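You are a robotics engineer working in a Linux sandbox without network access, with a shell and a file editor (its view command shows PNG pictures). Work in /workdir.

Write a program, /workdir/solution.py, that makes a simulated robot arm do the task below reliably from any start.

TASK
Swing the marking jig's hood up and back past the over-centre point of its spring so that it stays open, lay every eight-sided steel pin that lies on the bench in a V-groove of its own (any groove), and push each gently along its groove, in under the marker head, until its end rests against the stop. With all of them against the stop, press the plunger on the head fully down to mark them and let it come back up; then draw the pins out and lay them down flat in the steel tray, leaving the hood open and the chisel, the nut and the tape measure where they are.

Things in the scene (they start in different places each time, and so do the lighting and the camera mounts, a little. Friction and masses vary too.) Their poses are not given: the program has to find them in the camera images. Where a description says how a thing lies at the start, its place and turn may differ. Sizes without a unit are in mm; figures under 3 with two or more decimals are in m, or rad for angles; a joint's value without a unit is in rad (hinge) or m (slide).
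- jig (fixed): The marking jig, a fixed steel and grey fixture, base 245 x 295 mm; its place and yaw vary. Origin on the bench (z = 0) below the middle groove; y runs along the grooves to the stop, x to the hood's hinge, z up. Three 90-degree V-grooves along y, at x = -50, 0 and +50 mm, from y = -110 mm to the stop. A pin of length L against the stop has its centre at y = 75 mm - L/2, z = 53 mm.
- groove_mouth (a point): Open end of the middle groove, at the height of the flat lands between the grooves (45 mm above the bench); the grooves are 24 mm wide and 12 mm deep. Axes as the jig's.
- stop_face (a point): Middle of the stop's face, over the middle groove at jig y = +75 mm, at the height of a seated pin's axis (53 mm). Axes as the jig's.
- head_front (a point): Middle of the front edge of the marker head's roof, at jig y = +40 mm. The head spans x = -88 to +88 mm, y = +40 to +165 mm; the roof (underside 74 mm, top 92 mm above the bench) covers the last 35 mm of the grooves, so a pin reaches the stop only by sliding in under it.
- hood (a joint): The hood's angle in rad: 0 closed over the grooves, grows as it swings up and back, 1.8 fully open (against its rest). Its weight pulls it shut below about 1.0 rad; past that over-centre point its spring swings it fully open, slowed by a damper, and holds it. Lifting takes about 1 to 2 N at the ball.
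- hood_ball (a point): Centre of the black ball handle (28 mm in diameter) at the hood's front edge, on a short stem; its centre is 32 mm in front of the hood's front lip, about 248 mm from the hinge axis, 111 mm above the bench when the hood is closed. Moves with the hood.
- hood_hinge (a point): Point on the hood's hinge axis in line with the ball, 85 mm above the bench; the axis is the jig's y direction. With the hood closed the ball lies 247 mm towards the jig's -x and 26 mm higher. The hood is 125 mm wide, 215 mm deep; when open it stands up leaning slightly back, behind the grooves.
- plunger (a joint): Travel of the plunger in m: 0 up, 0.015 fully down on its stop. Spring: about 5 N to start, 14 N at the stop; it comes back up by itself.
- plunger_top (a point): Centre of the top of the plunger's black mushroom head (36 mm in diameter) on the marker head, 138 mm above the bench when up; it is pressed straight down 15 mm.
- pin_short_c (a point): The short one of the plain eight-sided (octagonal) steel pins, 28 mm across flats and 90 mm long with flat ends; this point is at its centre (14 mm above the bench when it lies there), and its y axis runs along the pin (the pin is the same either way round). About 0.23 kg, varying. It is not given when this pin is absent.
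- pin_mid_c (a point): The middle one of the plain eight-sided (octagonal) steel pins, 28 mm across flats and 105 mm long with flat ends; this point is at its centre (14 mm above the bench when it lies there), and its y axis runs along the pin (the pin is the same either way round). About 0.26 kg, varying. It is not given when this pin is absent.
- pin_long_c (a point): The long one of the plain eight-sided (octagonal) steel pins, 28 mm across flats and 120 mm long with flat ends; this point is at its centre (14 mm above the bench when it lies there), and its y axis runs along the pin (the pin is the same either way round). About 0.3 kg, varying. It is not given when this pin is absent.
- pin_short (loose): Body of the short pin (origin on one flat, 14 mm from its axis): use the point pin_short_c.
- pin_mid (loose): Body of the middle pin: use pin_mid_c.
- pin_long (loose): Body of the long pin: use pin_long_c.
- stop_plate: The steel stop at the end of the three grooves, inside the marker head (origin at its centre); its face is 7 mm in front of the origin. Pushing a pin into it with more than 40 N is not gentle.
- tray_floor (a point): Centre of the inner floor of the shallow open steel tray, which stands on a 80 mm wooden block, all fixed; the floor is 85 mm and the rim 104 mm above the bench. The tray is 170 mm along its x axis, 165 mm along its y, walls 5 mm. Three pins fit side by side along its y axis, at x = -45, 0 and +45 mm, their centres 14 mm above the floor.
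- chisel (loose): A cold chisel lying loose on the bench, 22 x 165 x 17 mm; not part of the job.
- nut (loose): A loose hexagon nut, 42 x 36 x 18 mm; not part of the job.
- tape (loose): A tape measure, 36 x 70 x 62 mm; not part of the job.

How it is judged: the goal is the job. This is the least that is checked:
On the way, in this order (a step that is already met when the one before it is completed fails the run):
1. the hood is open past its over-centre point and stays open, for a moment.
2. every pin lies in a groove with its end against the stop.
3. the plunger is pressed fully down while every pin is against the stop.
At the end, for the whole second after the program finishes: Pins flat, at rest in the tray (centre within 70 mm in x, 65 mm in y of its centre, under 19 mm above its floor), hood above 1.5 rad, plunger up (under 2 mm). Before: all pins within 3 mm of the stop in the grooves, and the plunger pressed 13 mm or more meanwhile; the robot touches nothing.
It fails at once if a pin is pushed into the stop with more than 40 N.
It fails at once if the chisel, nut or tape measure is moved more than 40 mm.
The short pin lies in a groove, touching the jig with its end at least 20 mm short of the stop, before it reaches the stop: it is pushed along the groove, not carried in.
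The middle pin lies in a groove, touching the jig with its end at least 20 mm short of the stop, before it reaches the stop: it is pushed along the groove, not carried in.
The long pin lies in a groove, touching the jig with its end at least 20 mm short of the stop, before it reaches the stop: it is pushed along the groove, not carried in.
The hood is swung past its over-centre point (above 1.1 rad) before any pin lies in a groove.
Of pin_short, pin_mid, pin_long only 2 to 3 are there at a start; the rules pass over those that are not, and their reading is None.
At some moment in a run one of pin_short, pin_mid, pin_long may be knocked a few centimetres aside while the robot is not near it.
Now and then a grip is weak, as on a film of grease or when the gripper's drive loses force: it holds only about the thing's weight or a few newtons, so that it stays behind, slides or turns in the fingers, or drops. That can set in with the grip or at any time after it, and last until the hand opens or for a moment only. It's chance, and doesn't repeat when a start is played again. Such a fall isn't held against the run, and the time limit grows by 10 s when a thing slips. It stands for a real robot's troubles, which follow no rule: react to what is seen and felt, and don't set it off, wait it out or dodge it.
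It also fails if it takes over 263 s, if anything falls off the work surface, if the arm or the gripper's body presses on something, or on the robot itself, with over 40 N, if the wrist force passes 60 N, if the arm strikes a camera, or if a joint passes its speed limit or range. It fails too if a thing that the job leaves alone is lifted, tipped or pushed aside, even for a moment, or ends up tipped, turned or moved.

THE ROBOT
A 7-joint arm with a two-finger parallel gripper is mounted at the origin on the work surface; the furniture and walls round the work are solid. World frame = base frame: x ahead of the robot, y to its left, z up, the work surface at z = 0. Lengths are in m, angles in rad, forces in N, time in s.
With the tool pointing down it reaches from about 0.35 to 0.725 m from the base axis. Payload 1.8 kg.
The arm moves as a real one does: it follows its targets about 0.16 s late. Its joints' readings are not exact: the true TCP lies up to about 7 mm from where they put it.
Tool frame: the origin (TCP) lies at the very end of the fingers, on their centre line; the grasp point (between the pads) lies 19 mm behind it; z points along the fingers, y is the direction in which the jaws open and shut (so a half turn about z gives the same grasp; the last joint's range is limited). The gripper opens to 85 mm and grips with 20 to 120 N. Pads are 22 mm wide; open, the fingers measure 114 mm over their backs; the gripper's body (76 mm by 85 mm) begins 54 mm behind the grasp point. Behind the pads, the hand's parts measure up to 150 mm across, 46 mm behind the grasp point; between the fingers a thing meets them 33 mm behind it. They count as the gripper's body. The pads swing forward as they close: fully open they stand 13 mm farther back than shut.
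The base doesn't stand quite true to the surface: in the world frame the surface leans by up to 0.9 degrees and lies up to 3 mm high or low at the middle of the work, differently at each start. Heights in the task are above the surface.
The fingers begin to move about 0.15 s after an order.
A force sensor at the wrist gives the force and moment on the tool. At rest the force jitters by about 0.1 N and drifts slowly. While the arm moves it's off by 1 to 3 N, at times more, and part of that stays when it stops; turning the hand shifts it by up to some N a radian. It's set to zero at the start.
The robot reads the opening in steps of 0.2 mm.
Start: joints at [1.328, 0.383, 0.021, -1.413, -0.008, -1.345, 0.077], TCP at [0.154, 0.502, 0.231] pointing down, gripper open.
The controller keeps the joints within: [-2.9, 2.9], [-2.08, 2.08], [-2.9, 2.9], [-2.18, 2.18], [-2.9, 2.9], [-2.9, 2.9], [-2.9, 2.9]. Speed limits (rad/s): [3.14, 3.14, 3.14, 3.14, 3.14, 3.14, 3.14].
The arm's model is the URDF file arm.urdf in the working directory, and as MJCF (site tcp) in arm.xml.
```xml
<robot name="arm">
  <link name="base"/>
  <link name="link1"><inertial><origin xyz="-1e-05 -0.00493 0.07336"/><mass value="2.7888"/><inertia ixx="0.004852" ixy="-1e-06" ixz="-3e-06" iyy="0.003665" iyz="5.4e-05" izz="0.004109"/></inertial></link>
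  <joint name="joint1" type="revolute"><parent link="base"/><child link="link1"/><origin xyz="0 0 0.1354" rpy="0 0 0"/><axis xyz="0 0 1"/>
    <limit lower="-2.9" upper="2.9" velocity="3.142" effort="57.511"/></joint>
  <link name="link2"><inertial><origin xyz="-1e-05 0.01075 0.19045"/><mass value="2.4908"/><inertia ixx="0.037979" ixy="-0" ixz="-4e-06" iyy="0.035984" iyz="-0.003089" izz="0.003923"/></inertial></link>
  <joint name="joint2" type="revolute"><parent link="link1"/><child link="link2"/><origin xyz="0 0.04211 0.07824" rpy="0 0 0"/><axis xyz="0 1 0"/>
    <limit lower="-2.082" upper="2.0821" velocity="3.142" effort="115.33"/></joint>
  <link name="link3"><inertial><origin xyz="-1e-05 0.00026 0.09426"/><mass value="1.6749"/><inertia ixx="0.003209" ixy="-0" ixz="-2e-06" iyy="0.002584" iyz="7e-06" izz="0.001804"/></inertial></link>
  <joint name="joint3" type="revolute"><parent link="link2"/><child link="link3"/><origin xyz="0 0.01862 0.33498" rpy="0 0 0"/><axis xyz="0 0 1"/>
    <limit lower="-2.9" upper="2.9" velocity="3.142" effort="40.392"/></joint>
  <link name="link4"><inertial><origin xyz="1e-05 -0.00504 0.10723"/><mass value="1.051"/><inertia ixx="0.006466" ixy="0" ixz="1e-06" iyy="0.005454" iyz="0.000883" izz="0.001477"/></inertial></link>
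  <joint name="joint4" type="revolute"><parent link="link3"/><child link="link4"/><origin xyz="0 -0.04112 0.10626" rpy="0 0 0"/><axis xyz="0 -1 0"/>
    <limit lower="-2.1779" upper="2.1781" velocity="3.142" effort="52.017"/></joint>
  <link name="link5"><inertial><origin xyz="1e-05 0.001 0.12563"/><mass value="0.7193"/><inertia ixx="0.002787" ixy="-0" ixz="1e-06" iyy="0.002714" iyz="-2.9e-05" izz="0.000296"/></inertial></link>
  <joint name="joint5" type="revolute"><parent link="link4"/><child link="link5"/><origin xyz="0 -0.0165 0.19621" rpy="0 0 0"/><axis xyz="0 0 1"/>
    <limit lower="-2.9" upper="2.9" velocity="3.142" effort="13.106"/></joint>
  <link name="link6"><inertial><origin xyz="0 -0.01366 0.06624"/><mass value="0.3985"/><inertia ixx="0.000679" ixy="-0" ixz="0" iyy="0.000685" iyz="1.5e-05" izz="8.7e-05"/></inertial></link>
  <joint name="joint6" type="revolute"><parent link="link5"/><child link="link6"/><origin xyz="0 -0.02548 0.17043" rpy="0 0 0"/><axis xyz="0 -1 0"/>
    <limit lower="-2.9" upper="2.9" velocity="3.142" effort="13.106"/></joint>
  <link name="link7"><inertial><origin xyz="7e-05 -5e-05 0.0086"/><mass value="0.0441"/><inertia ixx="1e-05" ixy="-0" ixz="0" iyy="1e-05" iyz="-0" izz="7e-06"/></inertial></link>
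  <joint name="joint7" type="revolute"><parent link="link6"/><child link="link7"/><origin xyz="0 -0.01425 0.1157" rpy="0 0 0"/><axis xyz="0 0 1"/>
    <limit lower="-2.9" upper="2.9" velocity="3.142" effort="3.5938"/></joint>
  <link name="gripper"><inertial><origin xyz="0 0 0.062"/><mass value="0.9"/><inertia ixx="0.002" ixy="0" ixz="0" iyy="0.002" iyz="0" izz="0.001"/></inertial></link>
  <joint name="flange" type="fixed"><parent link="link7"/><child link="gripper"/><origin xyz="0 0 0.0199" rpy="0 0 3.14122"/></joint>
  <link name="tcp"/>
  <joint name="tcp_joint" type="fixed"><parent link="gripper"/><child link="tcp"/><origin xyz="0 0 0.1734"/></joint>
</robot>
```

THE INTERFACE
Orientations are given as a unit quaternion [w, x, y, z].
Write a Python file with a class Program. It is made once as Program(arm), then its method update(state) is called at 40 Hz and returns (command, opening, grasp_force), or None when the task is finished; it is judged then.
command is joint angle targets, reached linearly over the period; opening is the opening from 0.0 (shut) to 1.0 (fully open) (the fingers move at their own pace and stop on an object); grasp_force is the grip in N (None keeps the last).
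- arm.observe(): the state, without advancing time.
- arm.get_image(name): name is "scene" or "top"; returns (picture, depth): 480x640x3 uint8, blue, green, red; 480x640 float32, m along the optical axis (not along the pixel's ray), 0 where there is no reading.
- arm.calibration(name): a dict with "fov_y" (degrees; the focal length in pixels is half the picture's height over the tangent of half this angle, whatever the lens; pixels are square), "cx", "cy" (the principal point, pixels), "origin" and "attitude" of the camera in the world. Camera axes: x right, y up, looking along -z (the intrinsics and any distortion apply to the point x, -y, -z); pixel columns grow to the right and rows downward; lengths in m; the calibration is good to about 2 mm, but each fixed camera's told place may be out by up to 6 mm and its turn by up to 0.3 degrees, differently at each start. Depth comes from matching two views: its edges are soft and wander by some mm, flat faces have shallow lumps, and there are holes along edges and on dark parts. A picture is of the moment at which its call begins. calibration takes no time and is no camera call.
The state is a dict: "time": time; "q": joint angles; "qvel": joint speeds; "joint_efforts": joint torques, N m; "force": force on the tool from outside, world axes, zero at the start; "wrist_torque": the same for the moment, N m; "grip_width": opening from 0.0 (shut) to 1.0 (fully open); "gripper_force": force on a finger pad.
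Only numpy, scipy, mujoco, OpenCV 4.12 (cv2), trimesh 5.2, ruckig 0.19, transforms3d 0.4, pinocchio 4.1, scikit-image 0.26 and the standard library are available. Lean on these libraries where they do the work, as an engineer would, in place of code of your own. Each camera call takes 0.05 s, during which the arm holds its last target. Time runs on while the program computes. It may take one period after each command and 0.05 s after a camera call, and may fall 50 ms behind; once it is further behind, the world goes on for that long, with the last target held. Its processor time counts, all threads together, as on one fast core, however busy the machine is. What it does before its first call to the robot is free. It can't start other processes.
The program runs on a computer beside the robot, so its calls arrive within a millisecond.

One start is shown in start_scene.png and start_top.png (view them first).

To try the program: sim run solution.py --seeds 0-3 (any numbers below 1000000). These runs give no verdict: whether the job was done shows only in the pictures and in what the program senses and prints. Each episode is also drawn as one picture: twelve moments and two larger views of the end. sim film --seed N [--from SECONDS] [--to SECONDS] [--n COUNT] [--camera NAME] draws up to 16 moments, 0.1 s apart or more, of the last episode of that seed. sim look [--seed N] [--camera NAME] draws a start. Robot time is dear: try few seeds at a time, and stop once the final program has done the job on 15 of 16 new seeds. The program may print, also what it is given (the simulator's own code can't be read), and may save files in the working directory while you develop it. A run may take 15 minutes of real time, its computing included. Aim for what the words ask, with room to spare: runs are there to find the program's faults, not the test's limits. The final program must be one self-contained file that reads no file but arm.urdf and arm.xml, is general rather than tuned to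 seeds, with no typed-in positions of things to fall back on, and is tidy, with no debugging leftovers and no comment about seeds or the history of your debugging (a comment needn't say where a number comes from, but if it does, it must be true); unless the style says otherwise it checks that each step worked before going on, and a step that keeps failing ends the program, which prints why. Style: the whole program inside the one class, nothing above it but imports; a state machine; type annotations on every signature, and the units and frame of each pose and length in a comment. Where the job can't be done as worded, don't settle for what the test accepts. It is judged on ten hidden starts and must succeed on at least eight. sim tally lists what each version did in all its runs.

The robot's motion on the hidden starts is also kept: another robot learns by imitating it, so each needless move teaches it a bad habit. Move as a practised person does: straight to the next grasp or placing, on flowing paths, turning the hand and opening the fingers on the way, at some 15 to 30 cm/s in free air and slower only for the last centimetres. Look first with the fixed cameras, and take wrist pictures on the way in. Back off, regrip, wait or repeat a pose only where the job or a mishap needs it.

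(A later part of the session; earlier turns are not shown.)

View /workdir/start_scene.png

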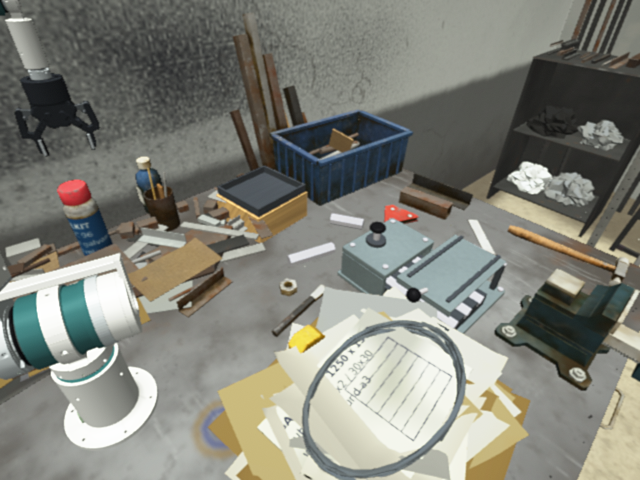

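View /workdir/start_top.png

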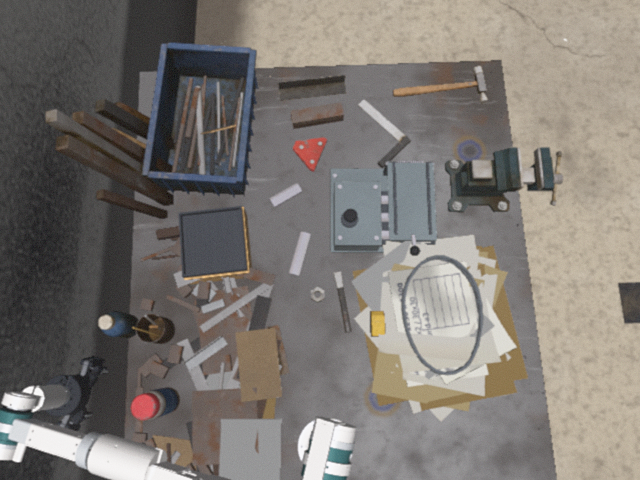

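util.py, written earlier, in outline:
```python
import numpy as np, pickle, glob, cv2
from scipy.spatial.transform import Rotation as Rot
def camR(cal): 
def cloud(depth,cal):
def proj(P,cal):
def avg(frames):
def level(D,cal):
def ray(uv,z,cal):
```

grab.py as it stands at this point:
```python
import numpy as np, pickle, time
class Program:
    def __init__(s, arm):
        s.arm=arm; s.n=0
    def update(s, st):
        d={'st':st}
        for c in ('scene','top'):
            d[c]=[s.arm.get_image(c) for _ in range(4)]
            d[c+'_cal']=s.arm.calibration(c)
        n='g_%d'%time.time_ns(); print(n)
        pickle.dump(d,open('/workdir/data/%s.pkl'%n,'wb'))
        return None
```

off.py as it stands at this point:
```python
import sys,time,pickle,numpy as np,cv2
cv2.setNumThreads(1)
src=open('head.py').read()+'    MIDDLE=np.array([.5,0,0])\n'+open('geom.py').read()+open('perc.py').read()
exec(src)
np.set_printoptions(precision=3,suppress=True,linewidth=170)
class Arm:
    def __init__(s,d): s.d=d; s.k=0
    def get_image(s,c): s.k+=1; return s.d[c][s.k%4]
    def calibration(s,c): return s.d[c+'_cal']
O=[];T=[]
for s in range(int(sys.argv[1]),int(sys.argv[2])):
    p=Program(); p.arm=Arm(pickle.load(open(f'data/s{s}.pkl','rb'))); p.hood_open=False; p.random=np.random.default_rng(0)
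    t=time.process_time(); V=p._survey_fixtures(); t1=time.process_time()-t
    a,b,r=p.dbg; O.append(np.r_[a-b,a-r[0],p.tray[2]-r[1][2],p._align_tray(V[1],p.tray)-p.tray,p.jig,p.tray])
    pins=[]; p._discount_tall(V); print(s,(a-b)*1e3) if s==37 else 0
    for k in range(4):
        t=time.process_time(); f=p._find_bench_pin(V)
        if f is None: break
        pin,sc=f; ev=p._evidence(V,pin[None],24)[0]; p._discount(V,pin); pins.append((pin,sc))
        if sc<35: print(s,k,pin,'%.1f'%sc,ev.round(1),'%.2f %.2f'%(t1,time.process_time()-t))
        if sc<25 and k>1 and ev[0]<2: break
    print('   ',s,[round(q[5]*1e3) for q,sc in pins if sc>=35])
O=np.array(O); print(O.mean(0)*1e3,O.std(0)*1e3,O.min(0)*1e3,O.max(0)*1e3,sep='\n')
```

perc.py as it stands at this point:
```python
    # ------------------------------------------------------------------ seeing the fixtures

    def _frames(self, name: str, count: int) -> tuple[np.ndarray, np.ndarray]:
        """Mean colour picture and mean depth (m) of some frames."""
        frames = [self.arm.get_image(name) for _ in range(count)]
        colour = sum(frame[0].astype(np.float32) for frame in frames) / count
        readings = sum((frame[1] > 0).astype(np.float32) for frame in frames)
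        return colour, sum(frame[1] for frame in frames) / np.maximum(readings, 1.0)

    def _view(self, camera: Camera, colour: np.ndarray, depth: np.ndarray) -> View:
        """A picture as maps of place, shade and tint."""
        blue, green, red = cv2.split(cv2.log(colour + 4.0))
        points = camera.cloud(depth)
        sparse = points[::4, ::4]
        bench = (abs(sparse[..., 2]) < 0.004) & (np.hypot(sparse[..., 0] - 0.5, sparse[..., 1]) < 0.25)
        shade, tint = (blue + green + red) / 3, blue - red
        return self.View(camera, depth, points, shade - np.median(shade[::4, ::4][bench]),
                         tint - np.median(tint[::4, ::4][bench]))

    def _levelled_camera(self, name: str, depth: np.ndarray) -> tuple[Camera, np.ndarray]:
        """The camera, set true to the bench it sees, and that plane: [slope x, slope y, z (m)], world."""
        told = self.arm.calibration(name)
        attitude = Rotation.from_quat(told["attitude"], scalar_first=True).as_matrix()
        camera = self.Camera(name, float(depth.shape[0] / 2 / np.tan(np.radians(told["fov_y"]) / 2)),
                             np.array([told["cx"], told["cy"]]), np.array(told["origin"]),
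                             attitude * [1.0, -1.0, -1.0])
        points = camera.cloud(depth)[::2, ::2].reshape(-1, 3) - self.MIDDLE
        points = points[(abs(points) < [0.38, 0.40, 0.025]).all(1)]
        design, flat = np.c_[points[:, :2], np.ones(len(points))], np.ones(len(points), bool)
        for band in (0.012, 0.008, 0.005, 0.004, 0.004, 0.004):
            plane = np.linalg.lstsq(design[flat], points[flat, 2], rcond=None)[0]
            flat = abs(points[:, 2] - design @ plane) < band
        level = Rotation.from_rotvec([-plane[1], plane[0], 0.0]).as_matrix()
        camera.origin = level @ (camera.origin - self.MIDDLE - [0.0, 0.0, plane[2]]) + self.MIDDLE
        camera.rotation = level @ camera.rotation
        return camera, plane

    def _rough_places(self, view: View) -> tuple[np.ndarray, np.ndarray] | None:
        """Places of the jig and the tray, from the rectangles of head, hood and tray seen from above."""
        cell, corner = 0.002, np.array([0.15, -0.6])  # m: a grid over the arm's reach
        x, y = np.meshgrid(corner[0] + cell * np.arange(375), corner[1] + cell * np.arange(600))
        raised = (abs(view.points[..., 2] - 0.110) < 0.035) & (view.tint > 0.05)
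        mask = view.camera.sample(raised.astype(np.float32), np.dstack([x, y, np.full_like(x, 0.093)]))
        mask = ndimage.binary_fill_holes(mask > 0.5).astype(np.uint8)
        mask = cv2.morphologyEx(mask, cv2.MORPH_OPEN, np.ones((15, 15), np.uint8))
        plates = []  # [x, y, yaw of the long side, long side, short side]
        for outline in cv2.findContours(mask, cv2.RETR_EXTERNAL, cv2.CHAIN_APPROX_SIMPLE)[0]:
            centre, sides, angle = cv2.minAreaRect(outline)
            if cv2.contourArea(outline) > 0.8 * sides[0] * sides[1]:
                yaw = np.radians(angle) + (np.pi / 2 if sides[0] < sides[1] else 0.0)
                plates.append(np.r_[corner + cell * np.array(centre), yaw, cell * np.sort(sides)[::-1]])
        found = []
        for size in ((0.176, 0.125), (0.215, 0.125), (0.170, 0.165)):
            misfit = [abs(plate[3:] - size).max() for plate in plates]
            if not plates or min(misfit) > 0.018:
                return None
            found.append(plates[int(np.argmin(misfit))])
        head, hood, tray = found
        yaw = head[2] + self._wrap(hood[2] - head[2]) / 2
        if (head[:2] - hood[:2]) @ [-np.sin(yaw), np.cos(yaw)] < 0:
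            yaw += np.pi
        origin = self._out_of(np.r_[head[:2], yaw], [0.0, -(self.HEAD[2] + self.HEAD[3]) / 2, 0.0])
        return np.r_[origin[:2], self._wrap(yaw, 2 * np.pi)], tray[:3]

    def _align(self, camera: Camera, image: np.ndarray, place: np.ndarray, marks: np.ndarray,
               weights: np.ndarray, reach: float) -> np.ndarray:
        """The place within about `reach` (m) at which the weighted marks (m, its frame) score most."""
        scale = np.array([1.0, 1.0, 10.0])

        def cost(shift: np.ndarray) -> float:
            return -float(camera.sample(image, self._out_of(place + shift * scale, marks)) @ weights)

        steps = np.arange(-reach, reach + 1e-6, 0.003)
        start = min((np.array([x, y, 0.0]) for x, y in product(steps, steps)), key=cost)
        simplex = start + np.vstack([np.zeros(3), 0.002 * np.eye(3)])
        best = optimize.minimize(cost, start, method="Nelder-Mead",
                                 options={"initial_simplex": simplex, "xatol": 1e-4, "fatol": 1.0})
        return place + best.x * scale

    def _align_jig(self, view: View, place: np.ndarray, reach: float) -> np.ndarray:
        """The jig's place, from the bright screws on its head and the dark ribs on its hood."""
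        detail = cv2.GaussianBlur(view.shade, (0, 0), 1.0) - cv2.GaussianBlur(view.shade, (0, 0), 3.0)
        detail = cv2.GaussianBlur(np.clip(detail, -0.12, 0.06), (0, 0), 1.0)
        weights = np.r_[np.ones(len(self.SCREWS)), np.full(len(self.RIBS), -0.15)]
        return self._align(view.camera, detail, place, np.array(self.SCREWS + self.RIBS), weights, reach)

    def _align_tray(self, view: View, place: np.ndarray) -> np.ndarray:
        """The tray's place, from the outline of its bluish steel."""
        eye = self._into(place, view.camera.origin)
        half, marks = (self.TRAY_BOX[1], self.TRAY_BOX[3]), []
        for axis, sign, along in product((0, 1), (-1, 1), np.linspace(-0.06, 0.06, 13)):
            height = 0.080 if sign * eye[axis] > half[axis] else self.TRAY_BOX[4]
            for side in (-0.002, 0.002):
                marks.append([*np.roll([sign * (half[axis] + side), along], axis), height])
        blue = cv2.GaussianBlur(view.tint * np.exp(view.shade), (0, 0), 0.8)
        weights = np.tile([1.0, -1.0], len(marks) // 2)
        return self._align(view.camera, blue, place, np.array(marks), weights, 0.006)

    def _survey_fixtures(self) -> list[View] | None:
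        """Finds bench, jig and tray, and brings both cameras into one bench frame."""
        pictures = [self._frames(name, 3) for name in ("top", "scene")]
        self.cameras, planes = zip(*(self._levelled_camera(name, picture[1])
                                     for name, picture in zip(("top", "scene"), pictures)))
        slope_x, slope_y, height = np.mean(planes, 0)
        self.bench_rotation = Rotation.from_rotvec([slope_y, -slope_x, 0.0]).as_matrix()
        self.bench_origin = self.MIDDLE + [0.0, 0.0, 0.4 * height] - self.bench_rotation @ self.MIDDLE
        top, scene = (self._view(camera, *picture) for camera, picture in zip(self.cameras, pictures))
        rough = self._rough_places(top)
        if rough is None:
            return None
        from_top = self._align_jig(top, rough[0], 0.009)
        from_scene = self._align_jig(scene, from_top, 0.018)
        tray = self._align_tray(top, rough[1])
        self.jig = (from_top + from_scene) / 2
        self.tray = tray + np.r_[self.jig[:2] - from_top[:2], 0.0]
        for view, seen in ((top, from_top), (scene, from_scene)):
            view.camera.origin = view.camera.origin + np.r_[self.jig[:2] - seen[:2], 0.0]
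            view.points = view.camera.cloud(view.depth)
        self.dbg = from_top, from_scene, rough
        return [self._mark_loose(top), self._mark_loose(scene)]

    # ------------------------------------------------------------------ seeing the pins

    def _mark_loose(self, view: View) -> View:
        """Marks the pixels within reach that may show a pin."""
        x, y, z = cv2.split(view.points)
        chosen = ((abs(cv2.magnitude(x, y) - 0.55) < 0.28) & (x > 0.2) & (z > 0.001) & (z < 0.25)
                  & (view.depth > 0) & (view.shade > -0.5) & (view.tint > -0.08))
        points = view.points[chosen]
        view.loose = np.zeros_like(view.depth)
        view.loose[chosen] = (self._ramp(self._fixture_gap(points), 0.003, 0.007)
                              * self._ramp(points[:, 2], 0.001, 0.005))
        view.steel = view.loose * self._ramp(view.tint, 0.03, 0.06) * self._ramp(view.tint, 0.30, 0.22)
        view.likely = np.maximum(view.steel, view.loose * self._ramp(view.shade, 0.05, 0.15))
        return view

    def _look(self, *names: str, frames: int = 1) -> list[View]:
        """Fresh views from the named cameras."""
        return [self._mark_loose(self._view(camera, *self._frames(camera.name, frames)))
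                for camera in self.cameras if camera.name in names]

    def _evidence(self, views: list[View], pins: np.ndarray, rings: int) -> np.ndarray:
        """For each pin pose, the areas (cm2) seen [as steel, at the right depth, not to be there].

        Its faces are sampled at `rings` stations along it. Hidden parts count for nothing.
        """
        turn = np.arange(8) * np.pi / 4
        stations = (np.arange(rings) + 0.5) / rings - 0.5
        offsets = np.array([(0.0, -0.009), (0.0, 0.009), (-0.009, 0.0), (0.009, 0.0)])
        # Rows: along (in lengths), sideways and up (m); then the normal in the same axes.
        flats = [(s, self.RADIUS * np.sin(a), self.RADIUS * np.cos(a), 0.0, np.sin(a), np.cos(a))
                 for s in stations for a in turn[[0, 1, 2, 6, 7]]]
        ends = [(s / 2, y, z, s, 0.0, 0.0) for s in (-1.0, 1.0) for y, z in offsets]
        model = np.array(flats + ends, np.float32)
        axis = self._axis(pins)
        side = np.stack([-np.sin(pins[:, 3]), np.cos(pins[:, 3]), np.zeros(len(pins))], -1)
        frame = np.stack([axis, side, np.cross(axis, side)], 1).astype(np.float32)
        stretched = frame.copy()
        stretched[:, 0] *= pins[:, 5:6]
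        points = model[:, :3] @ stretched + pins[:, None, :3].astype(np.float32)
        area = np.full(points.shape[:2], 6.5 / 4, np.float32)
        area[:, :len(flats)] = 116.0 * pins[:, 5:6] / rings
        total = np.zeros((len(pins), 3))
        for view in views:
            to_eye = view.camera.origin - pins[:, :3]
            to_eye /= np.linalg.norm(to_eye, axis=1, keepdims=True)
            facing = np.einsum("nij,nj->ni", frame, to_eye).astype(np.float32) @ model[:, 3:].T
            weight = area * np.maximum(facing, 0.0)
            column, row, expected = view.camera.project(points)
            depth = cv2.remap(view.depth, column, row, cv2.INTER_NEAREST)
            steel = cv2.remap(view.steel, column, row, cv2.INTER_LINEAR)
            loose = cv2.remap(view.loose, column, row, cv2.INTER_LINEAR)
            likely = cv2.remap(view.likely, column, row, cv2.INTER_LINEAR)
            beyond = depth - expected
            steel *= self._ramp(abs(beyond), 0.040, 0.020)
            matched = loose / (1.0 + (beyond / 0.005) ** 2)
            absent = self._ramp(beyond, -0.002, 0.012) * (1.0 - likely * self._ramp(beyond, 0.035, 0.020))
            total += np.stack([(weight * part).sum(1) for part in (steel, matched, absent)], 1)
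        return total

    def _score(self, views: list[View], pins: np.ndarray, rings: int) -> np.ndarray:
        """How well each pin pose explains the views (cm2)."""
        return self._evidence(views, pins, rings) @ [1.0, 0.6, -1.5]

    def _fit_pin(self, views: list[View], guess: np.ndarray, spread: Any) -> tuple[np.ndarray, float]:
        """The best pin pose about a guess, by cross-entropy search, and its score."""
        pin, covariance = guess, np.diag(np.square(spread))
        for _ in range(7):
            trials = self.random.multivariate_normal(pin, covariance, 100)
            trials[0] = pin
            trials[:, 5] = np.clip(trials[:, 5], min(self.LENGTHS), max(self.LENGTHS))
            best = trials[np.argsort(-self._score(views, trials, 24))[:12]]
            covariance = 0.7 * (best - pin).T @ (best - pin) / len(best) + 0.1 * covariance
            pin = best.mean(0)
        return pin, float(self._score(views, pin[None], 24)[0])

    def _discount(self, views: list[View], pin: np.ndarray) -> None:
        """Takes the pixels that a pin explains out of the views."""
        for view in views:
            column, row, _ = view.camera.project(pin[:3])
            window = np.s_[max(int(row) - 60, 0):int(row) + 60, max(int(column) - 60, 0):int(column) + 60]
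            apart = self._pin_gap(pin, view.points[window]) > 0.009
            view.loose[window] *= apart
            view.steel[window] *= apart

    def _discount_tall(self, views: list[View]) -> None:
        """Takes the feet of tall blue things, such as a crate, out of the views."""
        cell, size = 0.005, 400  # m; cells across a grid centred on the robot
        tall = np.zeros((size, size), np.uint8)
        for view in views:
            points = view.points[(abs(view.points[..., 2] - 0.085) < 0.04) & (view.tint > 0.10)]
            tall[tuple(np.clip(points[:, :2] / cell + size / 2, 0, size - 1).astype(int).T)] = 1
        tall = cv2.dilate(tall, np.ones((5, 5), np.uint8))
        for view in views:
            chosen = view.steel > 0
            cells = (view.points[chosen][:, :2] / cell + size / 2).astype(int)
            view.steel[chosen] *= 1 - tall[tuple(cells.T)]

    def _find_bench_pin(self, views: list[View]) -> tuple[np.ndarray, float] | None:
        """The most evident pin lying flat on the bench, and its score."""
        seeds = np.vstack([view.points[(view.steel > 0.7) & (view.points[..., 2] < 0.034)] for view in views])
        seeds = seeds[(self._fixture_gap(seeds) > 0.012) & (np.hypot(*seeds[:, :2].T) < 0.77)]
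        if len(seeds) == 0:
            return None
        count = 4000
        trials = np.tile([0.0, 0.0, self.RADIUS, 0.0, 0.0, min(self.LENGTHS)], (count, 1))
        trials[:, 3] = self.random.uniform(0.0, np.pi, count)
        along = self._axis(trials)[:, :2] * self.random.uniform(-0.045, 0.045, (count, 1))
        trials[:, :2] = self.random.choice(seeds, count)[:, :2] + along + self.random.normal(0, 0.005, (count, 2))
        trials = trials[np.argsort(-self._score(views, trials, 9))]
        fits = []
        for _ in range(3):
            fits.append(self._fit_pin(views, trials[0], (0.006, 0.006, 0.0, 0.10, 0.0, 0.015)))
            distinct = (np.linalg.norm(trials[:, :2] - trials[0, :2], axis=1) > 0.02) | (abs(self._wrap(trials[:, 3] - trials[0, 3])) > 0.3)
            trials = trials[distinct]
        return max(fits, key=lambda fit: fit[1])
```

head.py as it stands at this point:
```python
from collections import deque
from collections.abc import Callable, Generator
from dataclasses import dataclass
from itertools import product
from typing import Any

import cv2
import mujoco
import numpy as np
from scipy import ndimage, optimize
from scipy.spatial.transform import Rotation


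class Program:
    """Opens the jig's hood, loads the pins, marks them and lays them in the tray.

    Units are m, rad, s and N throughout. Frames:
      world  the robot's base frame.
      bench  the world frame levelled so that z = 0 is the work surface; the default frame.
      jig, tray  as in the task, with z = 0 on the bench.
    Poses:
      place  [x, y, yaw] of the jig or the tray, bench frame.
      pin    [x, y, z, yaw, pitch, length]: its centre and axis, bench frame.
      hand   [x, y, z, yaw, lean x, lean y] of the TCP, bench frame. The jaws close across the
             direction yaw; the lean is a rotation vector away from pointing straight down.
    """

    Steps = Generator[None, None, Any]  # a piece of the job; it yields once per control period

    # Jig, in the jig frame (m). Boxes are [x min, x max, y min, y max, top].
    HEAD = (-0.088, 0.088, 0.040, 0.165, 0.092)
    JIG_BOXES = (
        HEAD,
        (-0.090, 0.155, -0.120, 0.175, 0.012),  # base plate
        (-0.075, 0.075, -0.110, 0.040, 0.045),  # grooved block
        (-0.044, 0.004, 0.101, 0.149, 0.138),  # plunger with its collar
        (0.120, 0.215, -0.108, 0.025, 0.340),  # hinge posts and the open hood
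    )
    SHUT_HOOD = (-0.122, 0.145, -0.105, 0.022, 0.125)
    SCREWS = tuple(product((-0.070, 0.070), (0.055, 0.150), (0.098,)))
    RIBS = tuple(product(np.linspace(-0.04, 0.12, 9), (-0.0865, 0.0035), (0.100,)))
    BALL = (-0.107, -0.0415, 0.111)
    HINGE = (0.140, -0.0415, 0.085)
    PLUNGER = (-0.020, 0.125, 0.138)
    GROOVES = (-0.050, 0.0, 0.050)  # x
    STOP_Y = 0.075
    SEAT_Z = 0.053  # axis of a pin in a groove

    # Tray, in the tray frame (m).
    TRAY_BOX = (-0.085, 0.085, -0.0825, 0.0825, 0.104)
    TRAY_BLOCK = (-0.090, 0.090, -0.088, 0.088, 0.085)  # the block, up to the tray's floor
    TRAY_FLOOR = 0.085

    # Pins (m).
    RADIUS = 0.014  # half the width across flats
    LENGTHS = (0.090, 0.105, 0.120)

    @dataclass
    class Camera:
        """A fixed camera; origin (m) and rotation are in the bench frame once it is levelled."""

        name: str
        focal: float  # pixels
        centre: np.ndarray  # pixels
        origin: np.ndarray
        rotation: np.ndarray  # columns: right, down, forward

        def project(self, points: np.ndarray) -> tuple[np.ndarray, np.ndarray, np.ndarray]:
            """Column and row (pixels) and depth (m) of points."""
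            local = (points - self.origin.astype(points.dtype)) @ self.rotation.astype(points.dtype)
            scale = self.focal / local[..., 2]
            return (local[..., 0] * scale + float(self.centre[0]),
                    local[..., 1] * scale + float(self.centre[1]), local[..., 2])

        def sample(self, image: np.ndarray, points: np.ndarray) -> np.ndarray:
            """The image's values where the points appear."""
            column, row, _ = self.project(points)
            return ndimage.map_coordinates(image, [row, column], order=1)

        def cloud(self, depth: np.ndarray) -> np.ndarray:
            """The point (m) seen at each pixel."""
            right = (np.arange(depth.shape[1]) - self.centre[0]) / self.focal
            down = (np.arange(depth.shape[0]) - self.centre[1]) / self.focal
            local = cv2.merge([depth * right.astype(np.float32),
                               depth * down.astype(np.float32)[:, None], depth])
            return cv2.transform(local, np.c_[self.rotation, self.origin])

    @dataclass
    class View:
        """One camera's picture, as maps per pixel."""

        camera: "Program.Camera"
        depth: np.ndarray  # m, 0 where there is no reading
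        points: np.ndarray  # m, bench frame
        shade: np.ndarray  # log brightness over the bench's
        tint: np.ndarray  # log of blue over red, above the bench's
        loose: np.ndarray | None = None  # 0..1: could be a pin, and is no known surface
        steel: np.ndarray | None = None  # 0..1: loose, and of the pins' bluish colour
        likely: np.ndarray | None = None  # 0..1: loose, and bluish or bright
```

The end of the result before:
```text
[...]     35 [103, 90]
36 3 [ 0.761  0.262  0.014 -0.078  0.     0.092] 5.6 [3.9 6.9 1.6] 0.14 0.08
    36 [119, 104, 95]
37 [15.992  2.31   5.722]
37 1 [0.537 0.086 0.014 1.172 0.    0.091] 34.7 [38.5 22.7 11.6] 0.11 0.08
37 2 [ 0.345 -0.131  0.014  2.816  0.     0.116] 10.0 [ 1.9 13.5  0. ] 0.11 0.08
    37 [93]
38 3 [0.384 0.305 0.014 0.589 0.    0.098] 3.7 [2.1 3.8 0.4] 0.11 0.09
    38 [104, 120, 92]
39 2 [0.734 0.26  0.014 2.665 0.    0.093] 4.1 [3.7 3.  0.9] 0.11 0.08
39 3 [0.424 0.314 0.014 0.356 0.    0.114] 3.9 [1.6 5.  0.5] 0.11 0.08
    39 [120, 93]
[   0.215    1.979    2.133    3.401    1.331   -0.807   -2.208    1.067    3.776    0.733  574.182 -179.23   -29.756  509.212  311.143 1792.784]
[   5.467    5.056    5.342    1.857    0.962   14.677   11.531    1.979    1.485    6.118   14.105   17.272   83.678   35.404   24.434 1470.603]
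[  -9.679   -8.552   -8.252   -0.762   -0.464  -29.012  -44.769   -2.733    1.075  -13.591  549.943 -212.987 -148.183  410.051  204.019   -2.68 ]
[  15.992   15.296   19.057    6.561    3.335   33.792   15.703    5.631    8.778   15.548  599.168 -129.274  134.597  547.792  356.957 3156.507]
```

```bash
cd /workdir; cat > z.py <<'E'
from util import *
import sys
T=[]
for s in map(int,sys.argv[1:]):
    d=pickle.load(open(f'data/s{s}.pkl','rb')); row=[]
    for c in ('top','scene'):
        im=np.mean([f[0] for f in d[c]],0); _,D=avg(d[c]); cal=level(D,d[c+'_cal']); P=cloud(D,cal); u,v=proj(np.array([.37,.21,.02]),cal).astype(int)
        b=(abs(P[...,2])<.003)&(np.hypot(P[...,0]-.5,P[...,1]-.05)<.25)
        ref=np.median(im[b],0); L=np.log((im+4)/(ref+4)); t=L[...,0]-L[...,2]
        h=cv2.applyColorMap(np.clip((t+.06)/.2*255,0,255).astype(np.uint8),cv2.COLORMAP_TURBO)
        for a in (im.astype(np.uint8),h):
            a=cv2.resize(a[v-32:v+32,u-40:u+40],None,fx=3,fy=3,interpolation=cv2.INTER_NEAREST); cv2.putText(a,str(s),(5,25),0,.7,(255,255,255),2); row.append(a)
    T.append(np.hstack(row))
cv2.imwrite('m.png',np.vstack([np.hstack(T[i:i+2]) for i in range(0,len(T),2)]))
E
python z.py 2 6 7 5 10 12 13 15 19 22 23 26 29 32 34 35 37 39 9 8
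```

View /workdir/m.png

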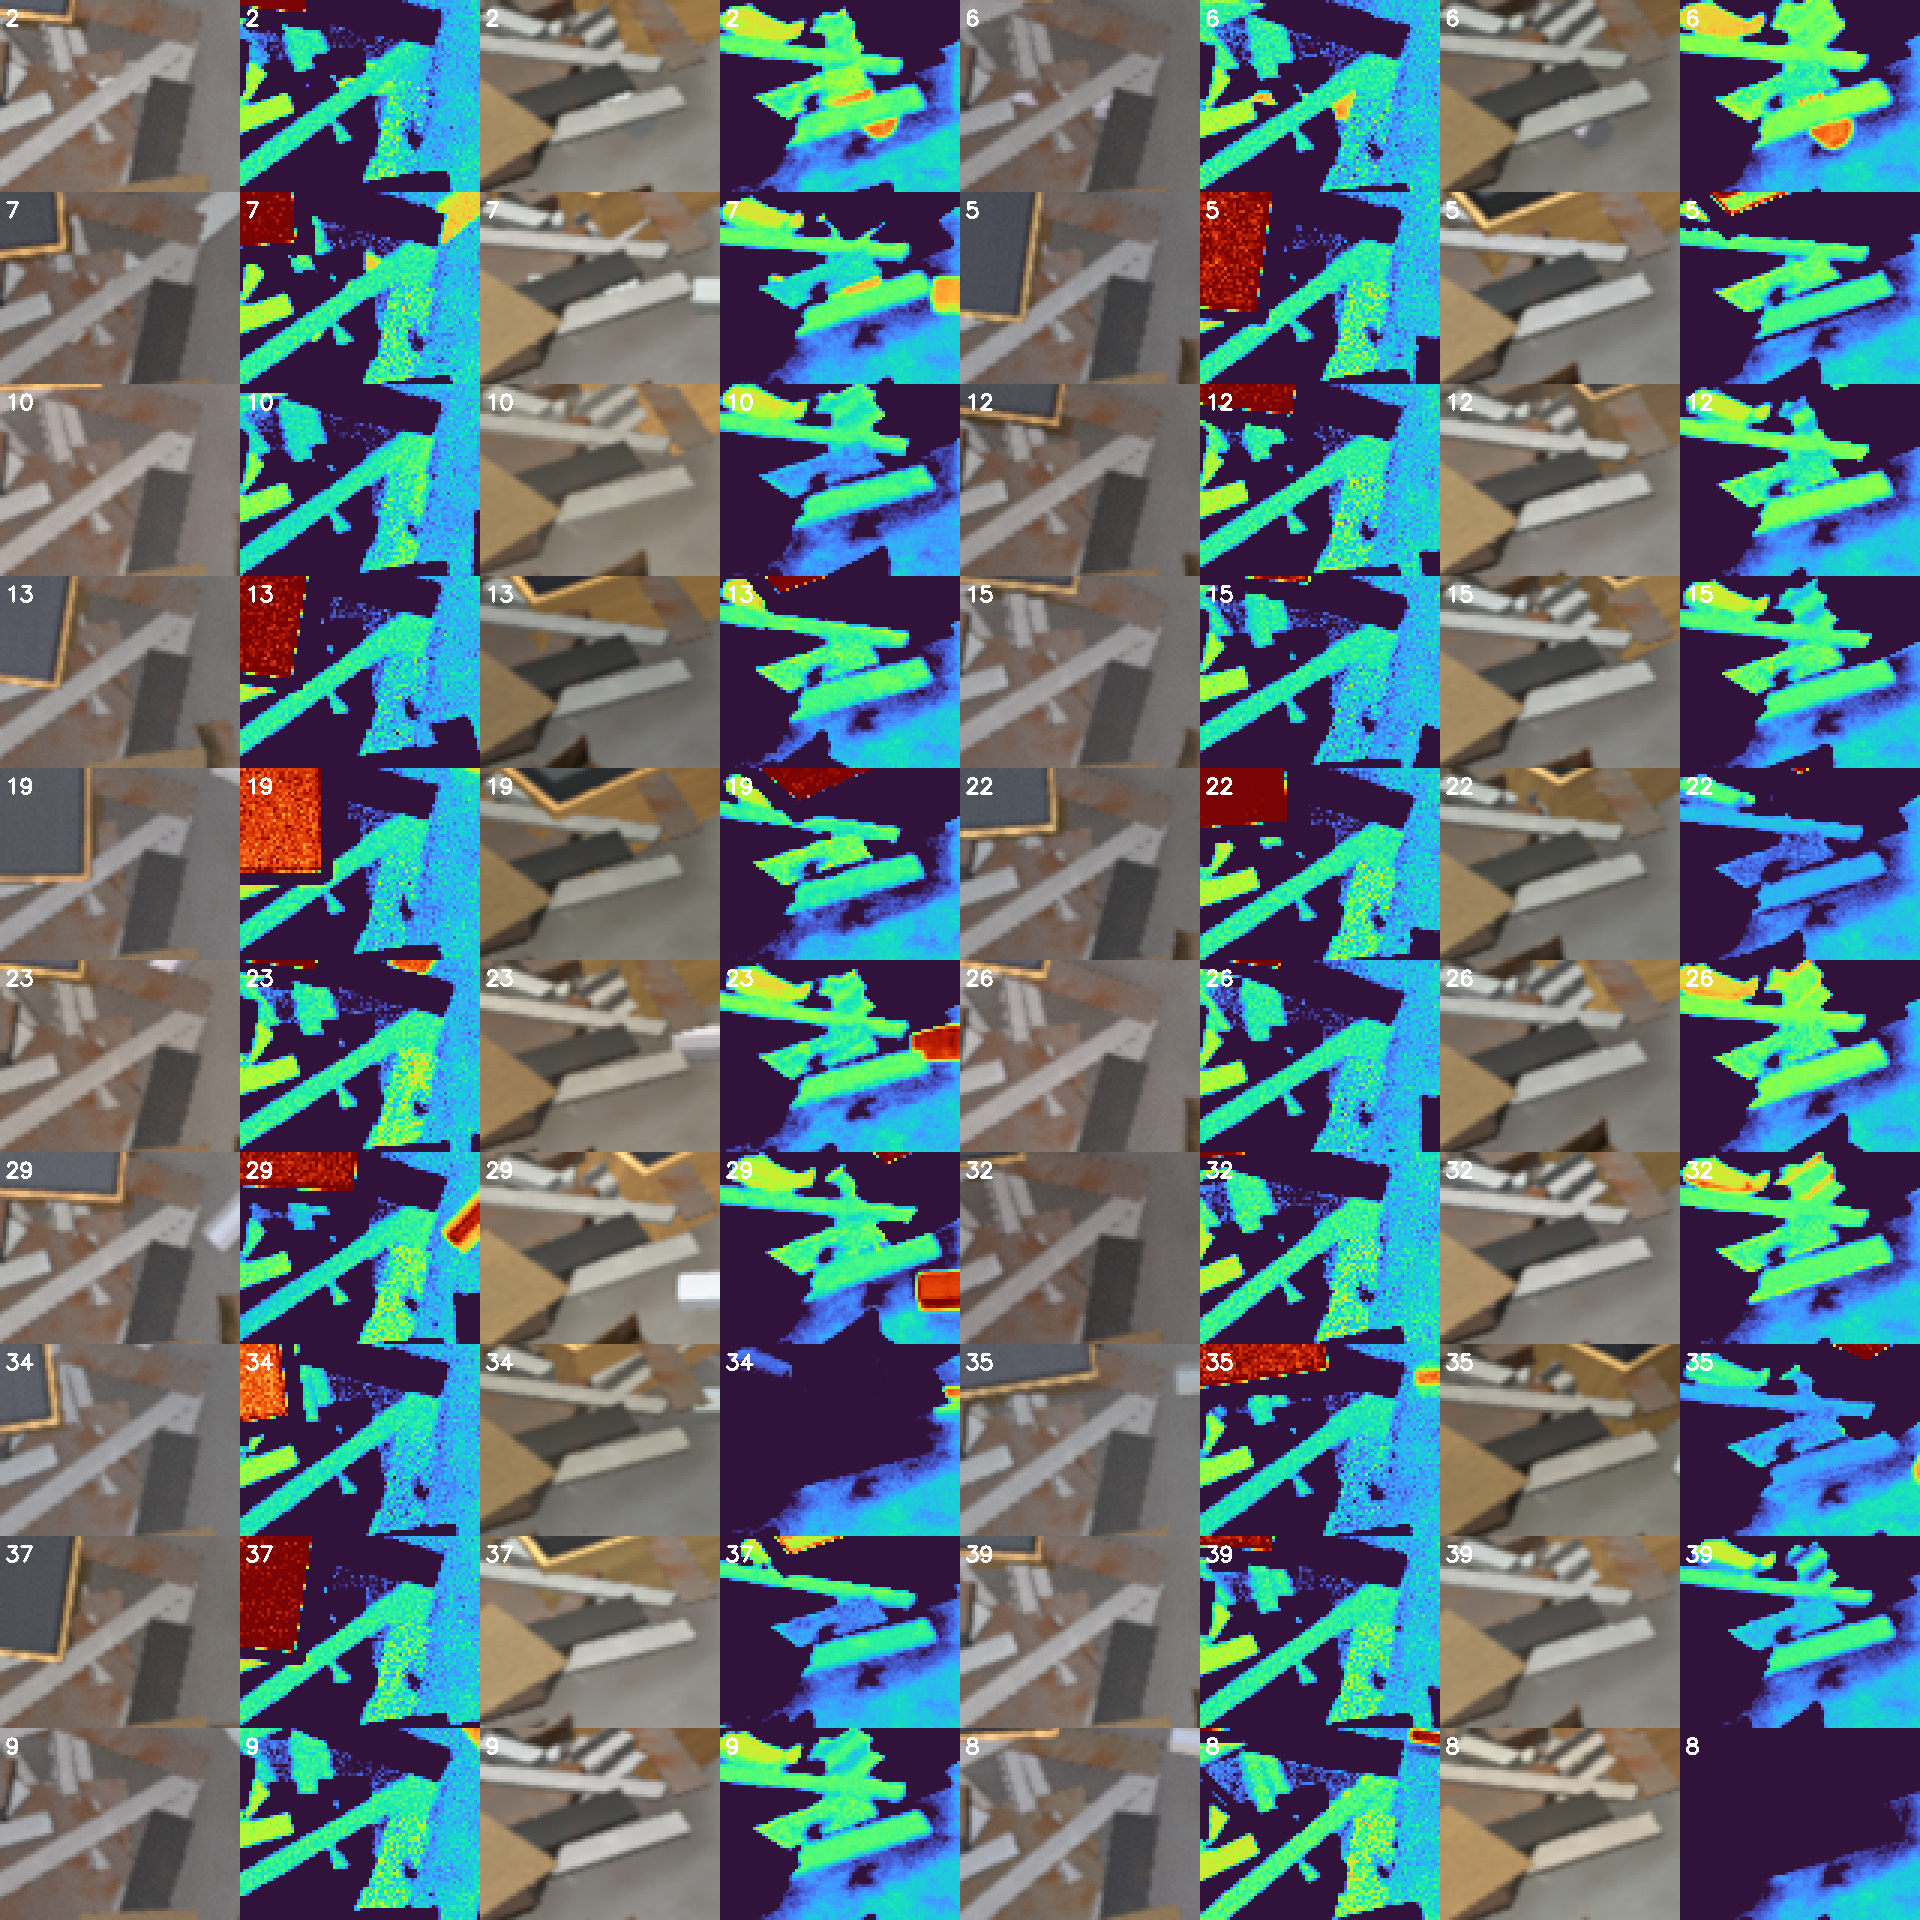

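```bash
cd /workdir; python - <<'E'
s=open('perc.py').read()
a=s.index("        sparse = points[::4, ::4]"); b=s.index("    def _levelled_camera")
s=s[:a]+'''        shade, tint = (blue + green + red) / 3, blue - red
        if camera.bench_shade is None:
            near = np.hypot(*(points - self.MIDDLE).transpose(2, 0, 1)[:2]) < 0.3
            bench = (near & (abs(points[..., 2]) < 0.003) & (abs(tint - np.median(tint[near])) < 0.12))
            weight = cv2.blur(bench.astype(np.float32), (91, 91)) + 0.01
            camera.bench_shade, camera.bench_tint = (
                (cv2.blur(part * bench, (91, 91)) + 0.01 * np.median(part[bench])) / weight
                for part in (shade, tint))
        return self.View(camera, depth, points, shade - camera.bench_shade, tint - camera.bench_tint)

'''+s[b:]
s=s.replace("(abs(tint - np.median(tint[near])) < 0.12))","(depth > 0))")
s=s.replace("""            points = view.points[(abs(view.points[..., 2] - 0.085) < 0.04) & (view.tint > 0.10)]
""","""            blue = (abs(view.points[..., 2] - 0.085) < 0.04) & (view.tint > 0.12)
            points = view.points[cv2.morphologyEx(blue.astype(np.uint8), cv2.MORPH_OPEN, np.ones((5, 5))) > 0]
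""")
s=s.replace("seeds = seeds[(self._fixture_gap(seeds) > 0.012) & (np.hypot(*seeds[:, :2].T) < 0.77)]","seeds = seeds[self._in_lane(seeds)]")
s=s.replace("""    def _find_bench_pin(""",'''    def _in_lane(self, points: np.ndarray) -> np.ndarray:
        """Which points (m, bench frame) lie within reach, on the free bench between jig and tray."""
        lane = self.tray[:2] - self.jig[:2]
        along = (points[..., :2] - self.jig[:2]) @ lane / np.linalg.norm(lane)
        return ((along > 0.12) & (along < np.linalg.norm(lane) + 0.01) & (self._fixture_gap(points) > 0.012)
                & (abs(np.hypot(points[..., 0], points[..., 1]) - 0.55) < 0.22))

    def _find_bench_pin(''')
s=s.replace("self._ramp(view.tint, 0.03, 0.06)","self._ramp(view.tint, 0.04, 0.075)")
s=s.replace("trials = trials[np.argsort(-self._score(views, trials, 9))]","trials = trials[self._in_lane(trials[:, :3])]\n        trials = trials[np.argsort(-self._score(views, trials, 9))]")
s=s.replace("            trials = trials[distinct]\n","            trials = trials[distinct]\n            if not len(trials): break\n")
open('perc.py','w').write(s)
s=open('head.py').read()
s=s.replace("right, down, forward\n","right, down, forward\n        bench_shade: np.ndarray | None = None  # the bare bench's look around each pixel\n        bench_tint: np.ndarray | None = None\n")
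open('head.py','w').write(s)
s=open('off.py').read()
s=s.replace("print(s,(a-b)*1e3) if s==37 else 0","O[-1]=np.r_[O[-1],V[0].camera.origin[2],V[1].camera.origin[2]]; print(s,O[-1]*1e3) if s in (36,37) else 0").replace("if sc<35:","if 2<sc<35:").replace("range(4)","range(3)")
s=s.replace("    print('   ',s,[round(q[5]*1e3) for q,sc in pins if sc>=35])","    T.append((s,[round(q[5]*1e3) for q,sc in pins if sc>=35]))")+"print(T)\n"
open('off.py','w').write(s)
E
sim run grab.py --seeds 40-79 > g.log; python - <<'E'
import re,os
for s,n in re.findall(r'seed (\d+):.*?(g_\d+)',open('g.log').read(),re.S): os.rename(f'data/{n}.pkl',f'data/s{s}.pkl')
E
OMP_NUM_THREADS=1 python off.py 0 80
```

```text
0 2 [0.371 0.321 0.014 2.508 0.    0.09 ] 6.7 [5.2 3.  0.2] 0.21 0.10
1 1 [0.391 0.177 0.014 0.422 0.    0.095] 28.8 [19.8 15.6  0.3] 0.18 0.10
1 2 [0.381 0.3   0.014 0.724 0.    0.105] 2.9 [1.4 4.  0.6] 0.18 0.10
2 2 [0.381 0.209 0.014 1.546 0.    0.094] 10.8 [7.3 6.6 0.3] 0.18 0.15
3 2 [ 0.593  0.032  0.014 -0.072  0.     0.09 ] 33.2 [18.4 25.5  0.3] 0.17 0.10
5 2 [0.736 0.265 0.014 3.124 0.    0.096] 8.3 [8.  5.3 2. ] 0.16 0.13
6 2 [0.355 0.191 0.014 2.828 0.    0.1  ] 17.6 [13.9  8.2  0.8] 0.16 0.10
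7 2 [0.731 0.267 0.014 0.15  0.    0.116] 9.7 [6.9 6.9 0.9] 0.16 0.10
10 2 [0.371 0.189 0.014 2.887 0.    0.093] 10.9 [ 9.2 11.6  3.5] 0.17 0.10
12 2 [0.366 0.189 0.014 2.808 0.    0.107] 11.9 [8.5 9.3 1.4] 0.19 0.12
13 2 [0.364 0.192 0.014 2.818 0.    0.096] 5.8 [4.2 9.7 2.9] 0.23 0.10
15 2 [0.728 0.286 0.014 0.668 0.    0.105] 7.6 [8.8 3.1 2. ] 0.17 0.10
19 2 [0.726 0.271 0.014 0.789 0.    0.091] 8.4 [9.9 3.5 2.4] 0.17 0.09
21 2 [0.414 0.198 0.014 2.373 0.    0.1  ] 28.2 [20.3 13.3  0. ] 0.16 0.09
22 2 [0.725 0.266 0.014 3.118 0.    0.111] 10.6 [8.3 6.6 1.1] 0.15 0.10
23 2 [0.383 0.303 0.014 1.068 0.    0.094] 6.5 [5.4 1.8 0. ] 0.16 0.09
26 2 [0.37  0.307 0.014 0.586 0.    0.119] 8.1 [6.  3.8 0.1] 0.14 0.09
29 2 [0.742 0.286 0.014 1.43  0.    0.116] 8.7 [12.5  5.6  4.8] 0.14 0.09
31 0 [0.693 0.156 0.014 2.912 0.    0.116] 32.1 [ 5.  49.9  1.9] 0.14 0.07
32 1 [0.639 0.069 0.014 0.059 0.    0.119] 27.2 [10.8 27.5  0.1] 0.16 0.09
32 2 [0.385 0.315 0.014 0.531 0.    0.093] 8.1 [6.7 2.7 0.2] 0.16 0.08
34 2 [0.738 0.264 0.014 0.002 0.    0.103] 12.1 [9.4 5.4 0.3] 0.19 0.10
35 2 [0.737 0.271 0.014 0.004 0.    0.105] 10.8 [9.3 6.9 1.8] 0.15 0.10
36 [   0.591   -3.766   -3.827    2.158    2.302  -16.507    0.075    1.706    4.782    4.957  556.155 -190.301  -31.254  528.539  307.666  110.732 1399.708  596.242]
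37 [  16.091    2.328    5.791    2.767   -0.223   10.848   -2.514   -2.286    8.861   10.418  581.311 -176.339   59.151  436.505  327.173 3014.723 1412.754  626.929]
37 1 [0.548 0.087 0.014 1.207 0.    0.09 ] 33.0 [38.3 18.9 11.1] 0.19 0.13
37 2 [0.751 0.267 0.014 3.102 0.    0.099] 11.7 [9.5 7.5 1.6] 0.19 0.13
39 2 [0.384 0.301 0.014 0.318 0.    0.115] 5.4 [3.2 5.3 0.6] 0.22 0.12
40 2 [0.736 0.267 0.014 3.04  0.    0.114] 10.8 [8.1 6.3 0.7] 0.21 0.14
44 1 [0.419 0.15  0.014 2.633 0.    0.104] 30.1 [15.8 26.5  1.1] 0.23 0.14
44 2 [ 0.721  0.267  0.014  0.467 -0.     0.091] 8.9 [8.4 3.1 0.9] 0.23 0.12
45 2 [0.72  0.28  0.014 2.358 0.    0.11 ] 2.9 [4.  1.3 1.2] 0.25 0.15
47 2 [0.375 0.187 0.014 2.834 0.    0.104] 24.0 [19.9 10.8  1.6] 0.22 0.14
48 0 [0.434 0.126 0.014 2.725 0.    0.09 ] 24.7 [ 5.7 35.9  1.7] 0.21 0.13
48 1 [0.569 0.115 0.014 1.242 0.    0.114] 21.6 [ 4.7 40.3  4.9] 0.21 0.14
48 2 [ 0.671  0.143  0.014  0.596 -0.     0.098] 19.2 [ 4.  33.3  3.2] 0.21 0.13
49 2 [0.734 0.266 0.014 3.159 0.    0.102] 11.8 [8.8 7.2 0.9] 0.22 0.15
52 2 [0.382 0.288 0.014 0.788 0.    0.108] 8.1 [5.4 4.6 0.1] 0.20 0.17
53 2 [0.379 0.306 0.014 0.558 0.    0.111] 7.4 [5.3 4.4 0.4] 0.31 0.18
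54 2 [0.736 0.266 0.014 3.119 0.    0.101] 12.6 [10.2  5.   0.4] 0.27 0.17
55 0 [0.676 0.132 0.014 0.745 0.    0.112] 32.1 [12.1 38.6  2.2] 0.18 0.12
55 1 [0.456 0.097 0.014 0.403 0.    0.09 ] 26.0 [12.9 32.4  4.2] 0.18 0.15
55 2 [0.737 0.284 0.014 1.555 0.    0.108] 9.6 [10.9  6.6  3.5] 0.18 0.15
61 2 [0.728 0.259 0.014 0.321 0.    0.096] 5.9 [6.3 3.5 1.7] 0.20 0.17
62 2 [0.738 0.265 0.014 3.066 0.    0.107] 10.9 [8.3 6.6 0.9] 0.21 0.13
64 2 [0.722 0.257 0.014 3.064 0.    0.109] 7.7 [6.2 4.3 0.8] 0.19 0.13
65 2 [0.383 0.309 0.014 0.606 0.    0.099] 6.0 [4.6 2.8 0.2] 0.28 0.12
68 2 [0.398 0.218 0.014 1.507 0.    0.096] 7.5 [4.9 4.7 0.1] 0.27 0.20
69 2 [0.732 0.267 0.014 3.096 0.    0.11 ] 11.0 [8.6 5.2 0.5] 0.27 0.14
70 2 [0.357 0.211 0.014 2.54  0.    0.113] 7.6 [7.4 5.  1.9] 0.22 0.15
72 2 [0.378 0.209 0.014 2.839 0.    0.092] 14.3 [9.4 8.3 0.1] 0.26 0.18
75 2 [0.379 0.303 0.014 0.558 0.    0.114] 8.2 [5.2 5.5 0.2] 0.21 0.23
76 2 [0.3   0.242 0.014 2.945 0.    0.12 ] 6.1 [ 2.5 10.1  1.6] 0.26 0.19
77 1 [ 0.713  0.036  0.014 -0.028  0.     0.117] 31.6 [18.3 23.7  0.6] 0.22 0.15
77 2 [0.76  0.301 0.014 2.047 0.    0.114] 12.9 [12.9  6.5  2.6] 0.22 0.14
78 2 [0.391 0.312 0.014 0.352 0.    0.111] 8.1 [7.4 1.9 0.3] 0.27 0.16
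[   0.44     1.399    1.041    3.595    1.563    1.463   -0.968    0.971    3.685    0.761  575.989 -176.869   -8.735  513.121  309.913 1704.062 1405.702  610.244]
[   5.772    5.019    5.295    1.932    0.929   14.948   11.534    1.902    1.549    5.24    12.693   20.518   86.624   32.001   24.082 1473.263   11.789   11.705]
[ -10.144  -10.051  -11.859   -1.083   -0.463  -40.36   -37.862   -3.532   -0.398  -13.706  549.969 -212.979 -148.821  410.156  203.046  -25.17  1383.402  591.345]
[  16.091   15.296   18.317    8.46     3.913   34.89    37.145    5.466    8.861   10.418  599.351  -94.037  146.849  549.179  356.987 3157.102 1427.27   632.899]
[(0, [106, 120]), (1, [120]), (2, [103, 92]), (3, [117, 100]), (4, [120, 105, 91]), (5, [119, 105]), (6, [91, 106]), (7, [118, 103]), (8, [120, 102, 90]), (9, [120, 105, 93]), (10, [120, 92]), (11, [120, 106, 92]), (12, [106, 91]), (13, [106, 92]), (14, [120, 104, 90]), (15, [92, 104]), (16, [90, 120, 103]), (17, [118, 107, 90]), (18, [120, 108, 91]), (19, [104, 90]), (20, [119, 107, 91]), (21, [105, 90]), (22, [120, 91]), (23, [105, 120]), (24, [120, 106, 91]), (25, [120, 103, 91]), (26, [107, 91]), (27, [120, 106, 91]), (28, [120, 90, 107]), (29, [105, 91]), (30, [119, 104, 90]), (31, []), (32, [101]), (33, [119, 106, 91]), (34, [115, 100]), (35, [103, 90]), (36, [119, 104, 91]), (37, [94]), (38, [104, 118, 90]), (39, [120, 91]), (40, [119, 104]), (41, [120, 91, 105]), (42, [120, 90, 107]), (43, [119, 102, 90]), (44, [90]), (45, [119, 103]), (46, [119, 105, 90]), (47, [105, 120]), (48, []), (49, [102, 120]), (50, [90, 116, 104]), (51, [119, 104, 90]), (52, [120, 92]), (53, [119, 92]), (54, [104, 120]), (55, []), (56, [120, 91, 108]), (57, [120, 105, 91]), (58, [120, 107, 92]), (59, [120, 91, 107]), (60, [107, 119]), (61, [117, 90]), (62, [120, 91]), (63, [107, 90, 120]), (64, [120, 105]), (65, [120, 107]), (66, [118, 90, 103]), (67, [119, 102, 90]), (68, [120, 92]), (69, [120, 92]), (70, [120, 104]), (71, [119, 104, 90]),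 (72, [120, 91]), (73, [120, 104, 92]), (74, [120, 107, 93]), (75, [107, 92]), (76, [120, 91]), (77, [105]), (78, [120, 106]), (79, [120, 101, 90])]
```

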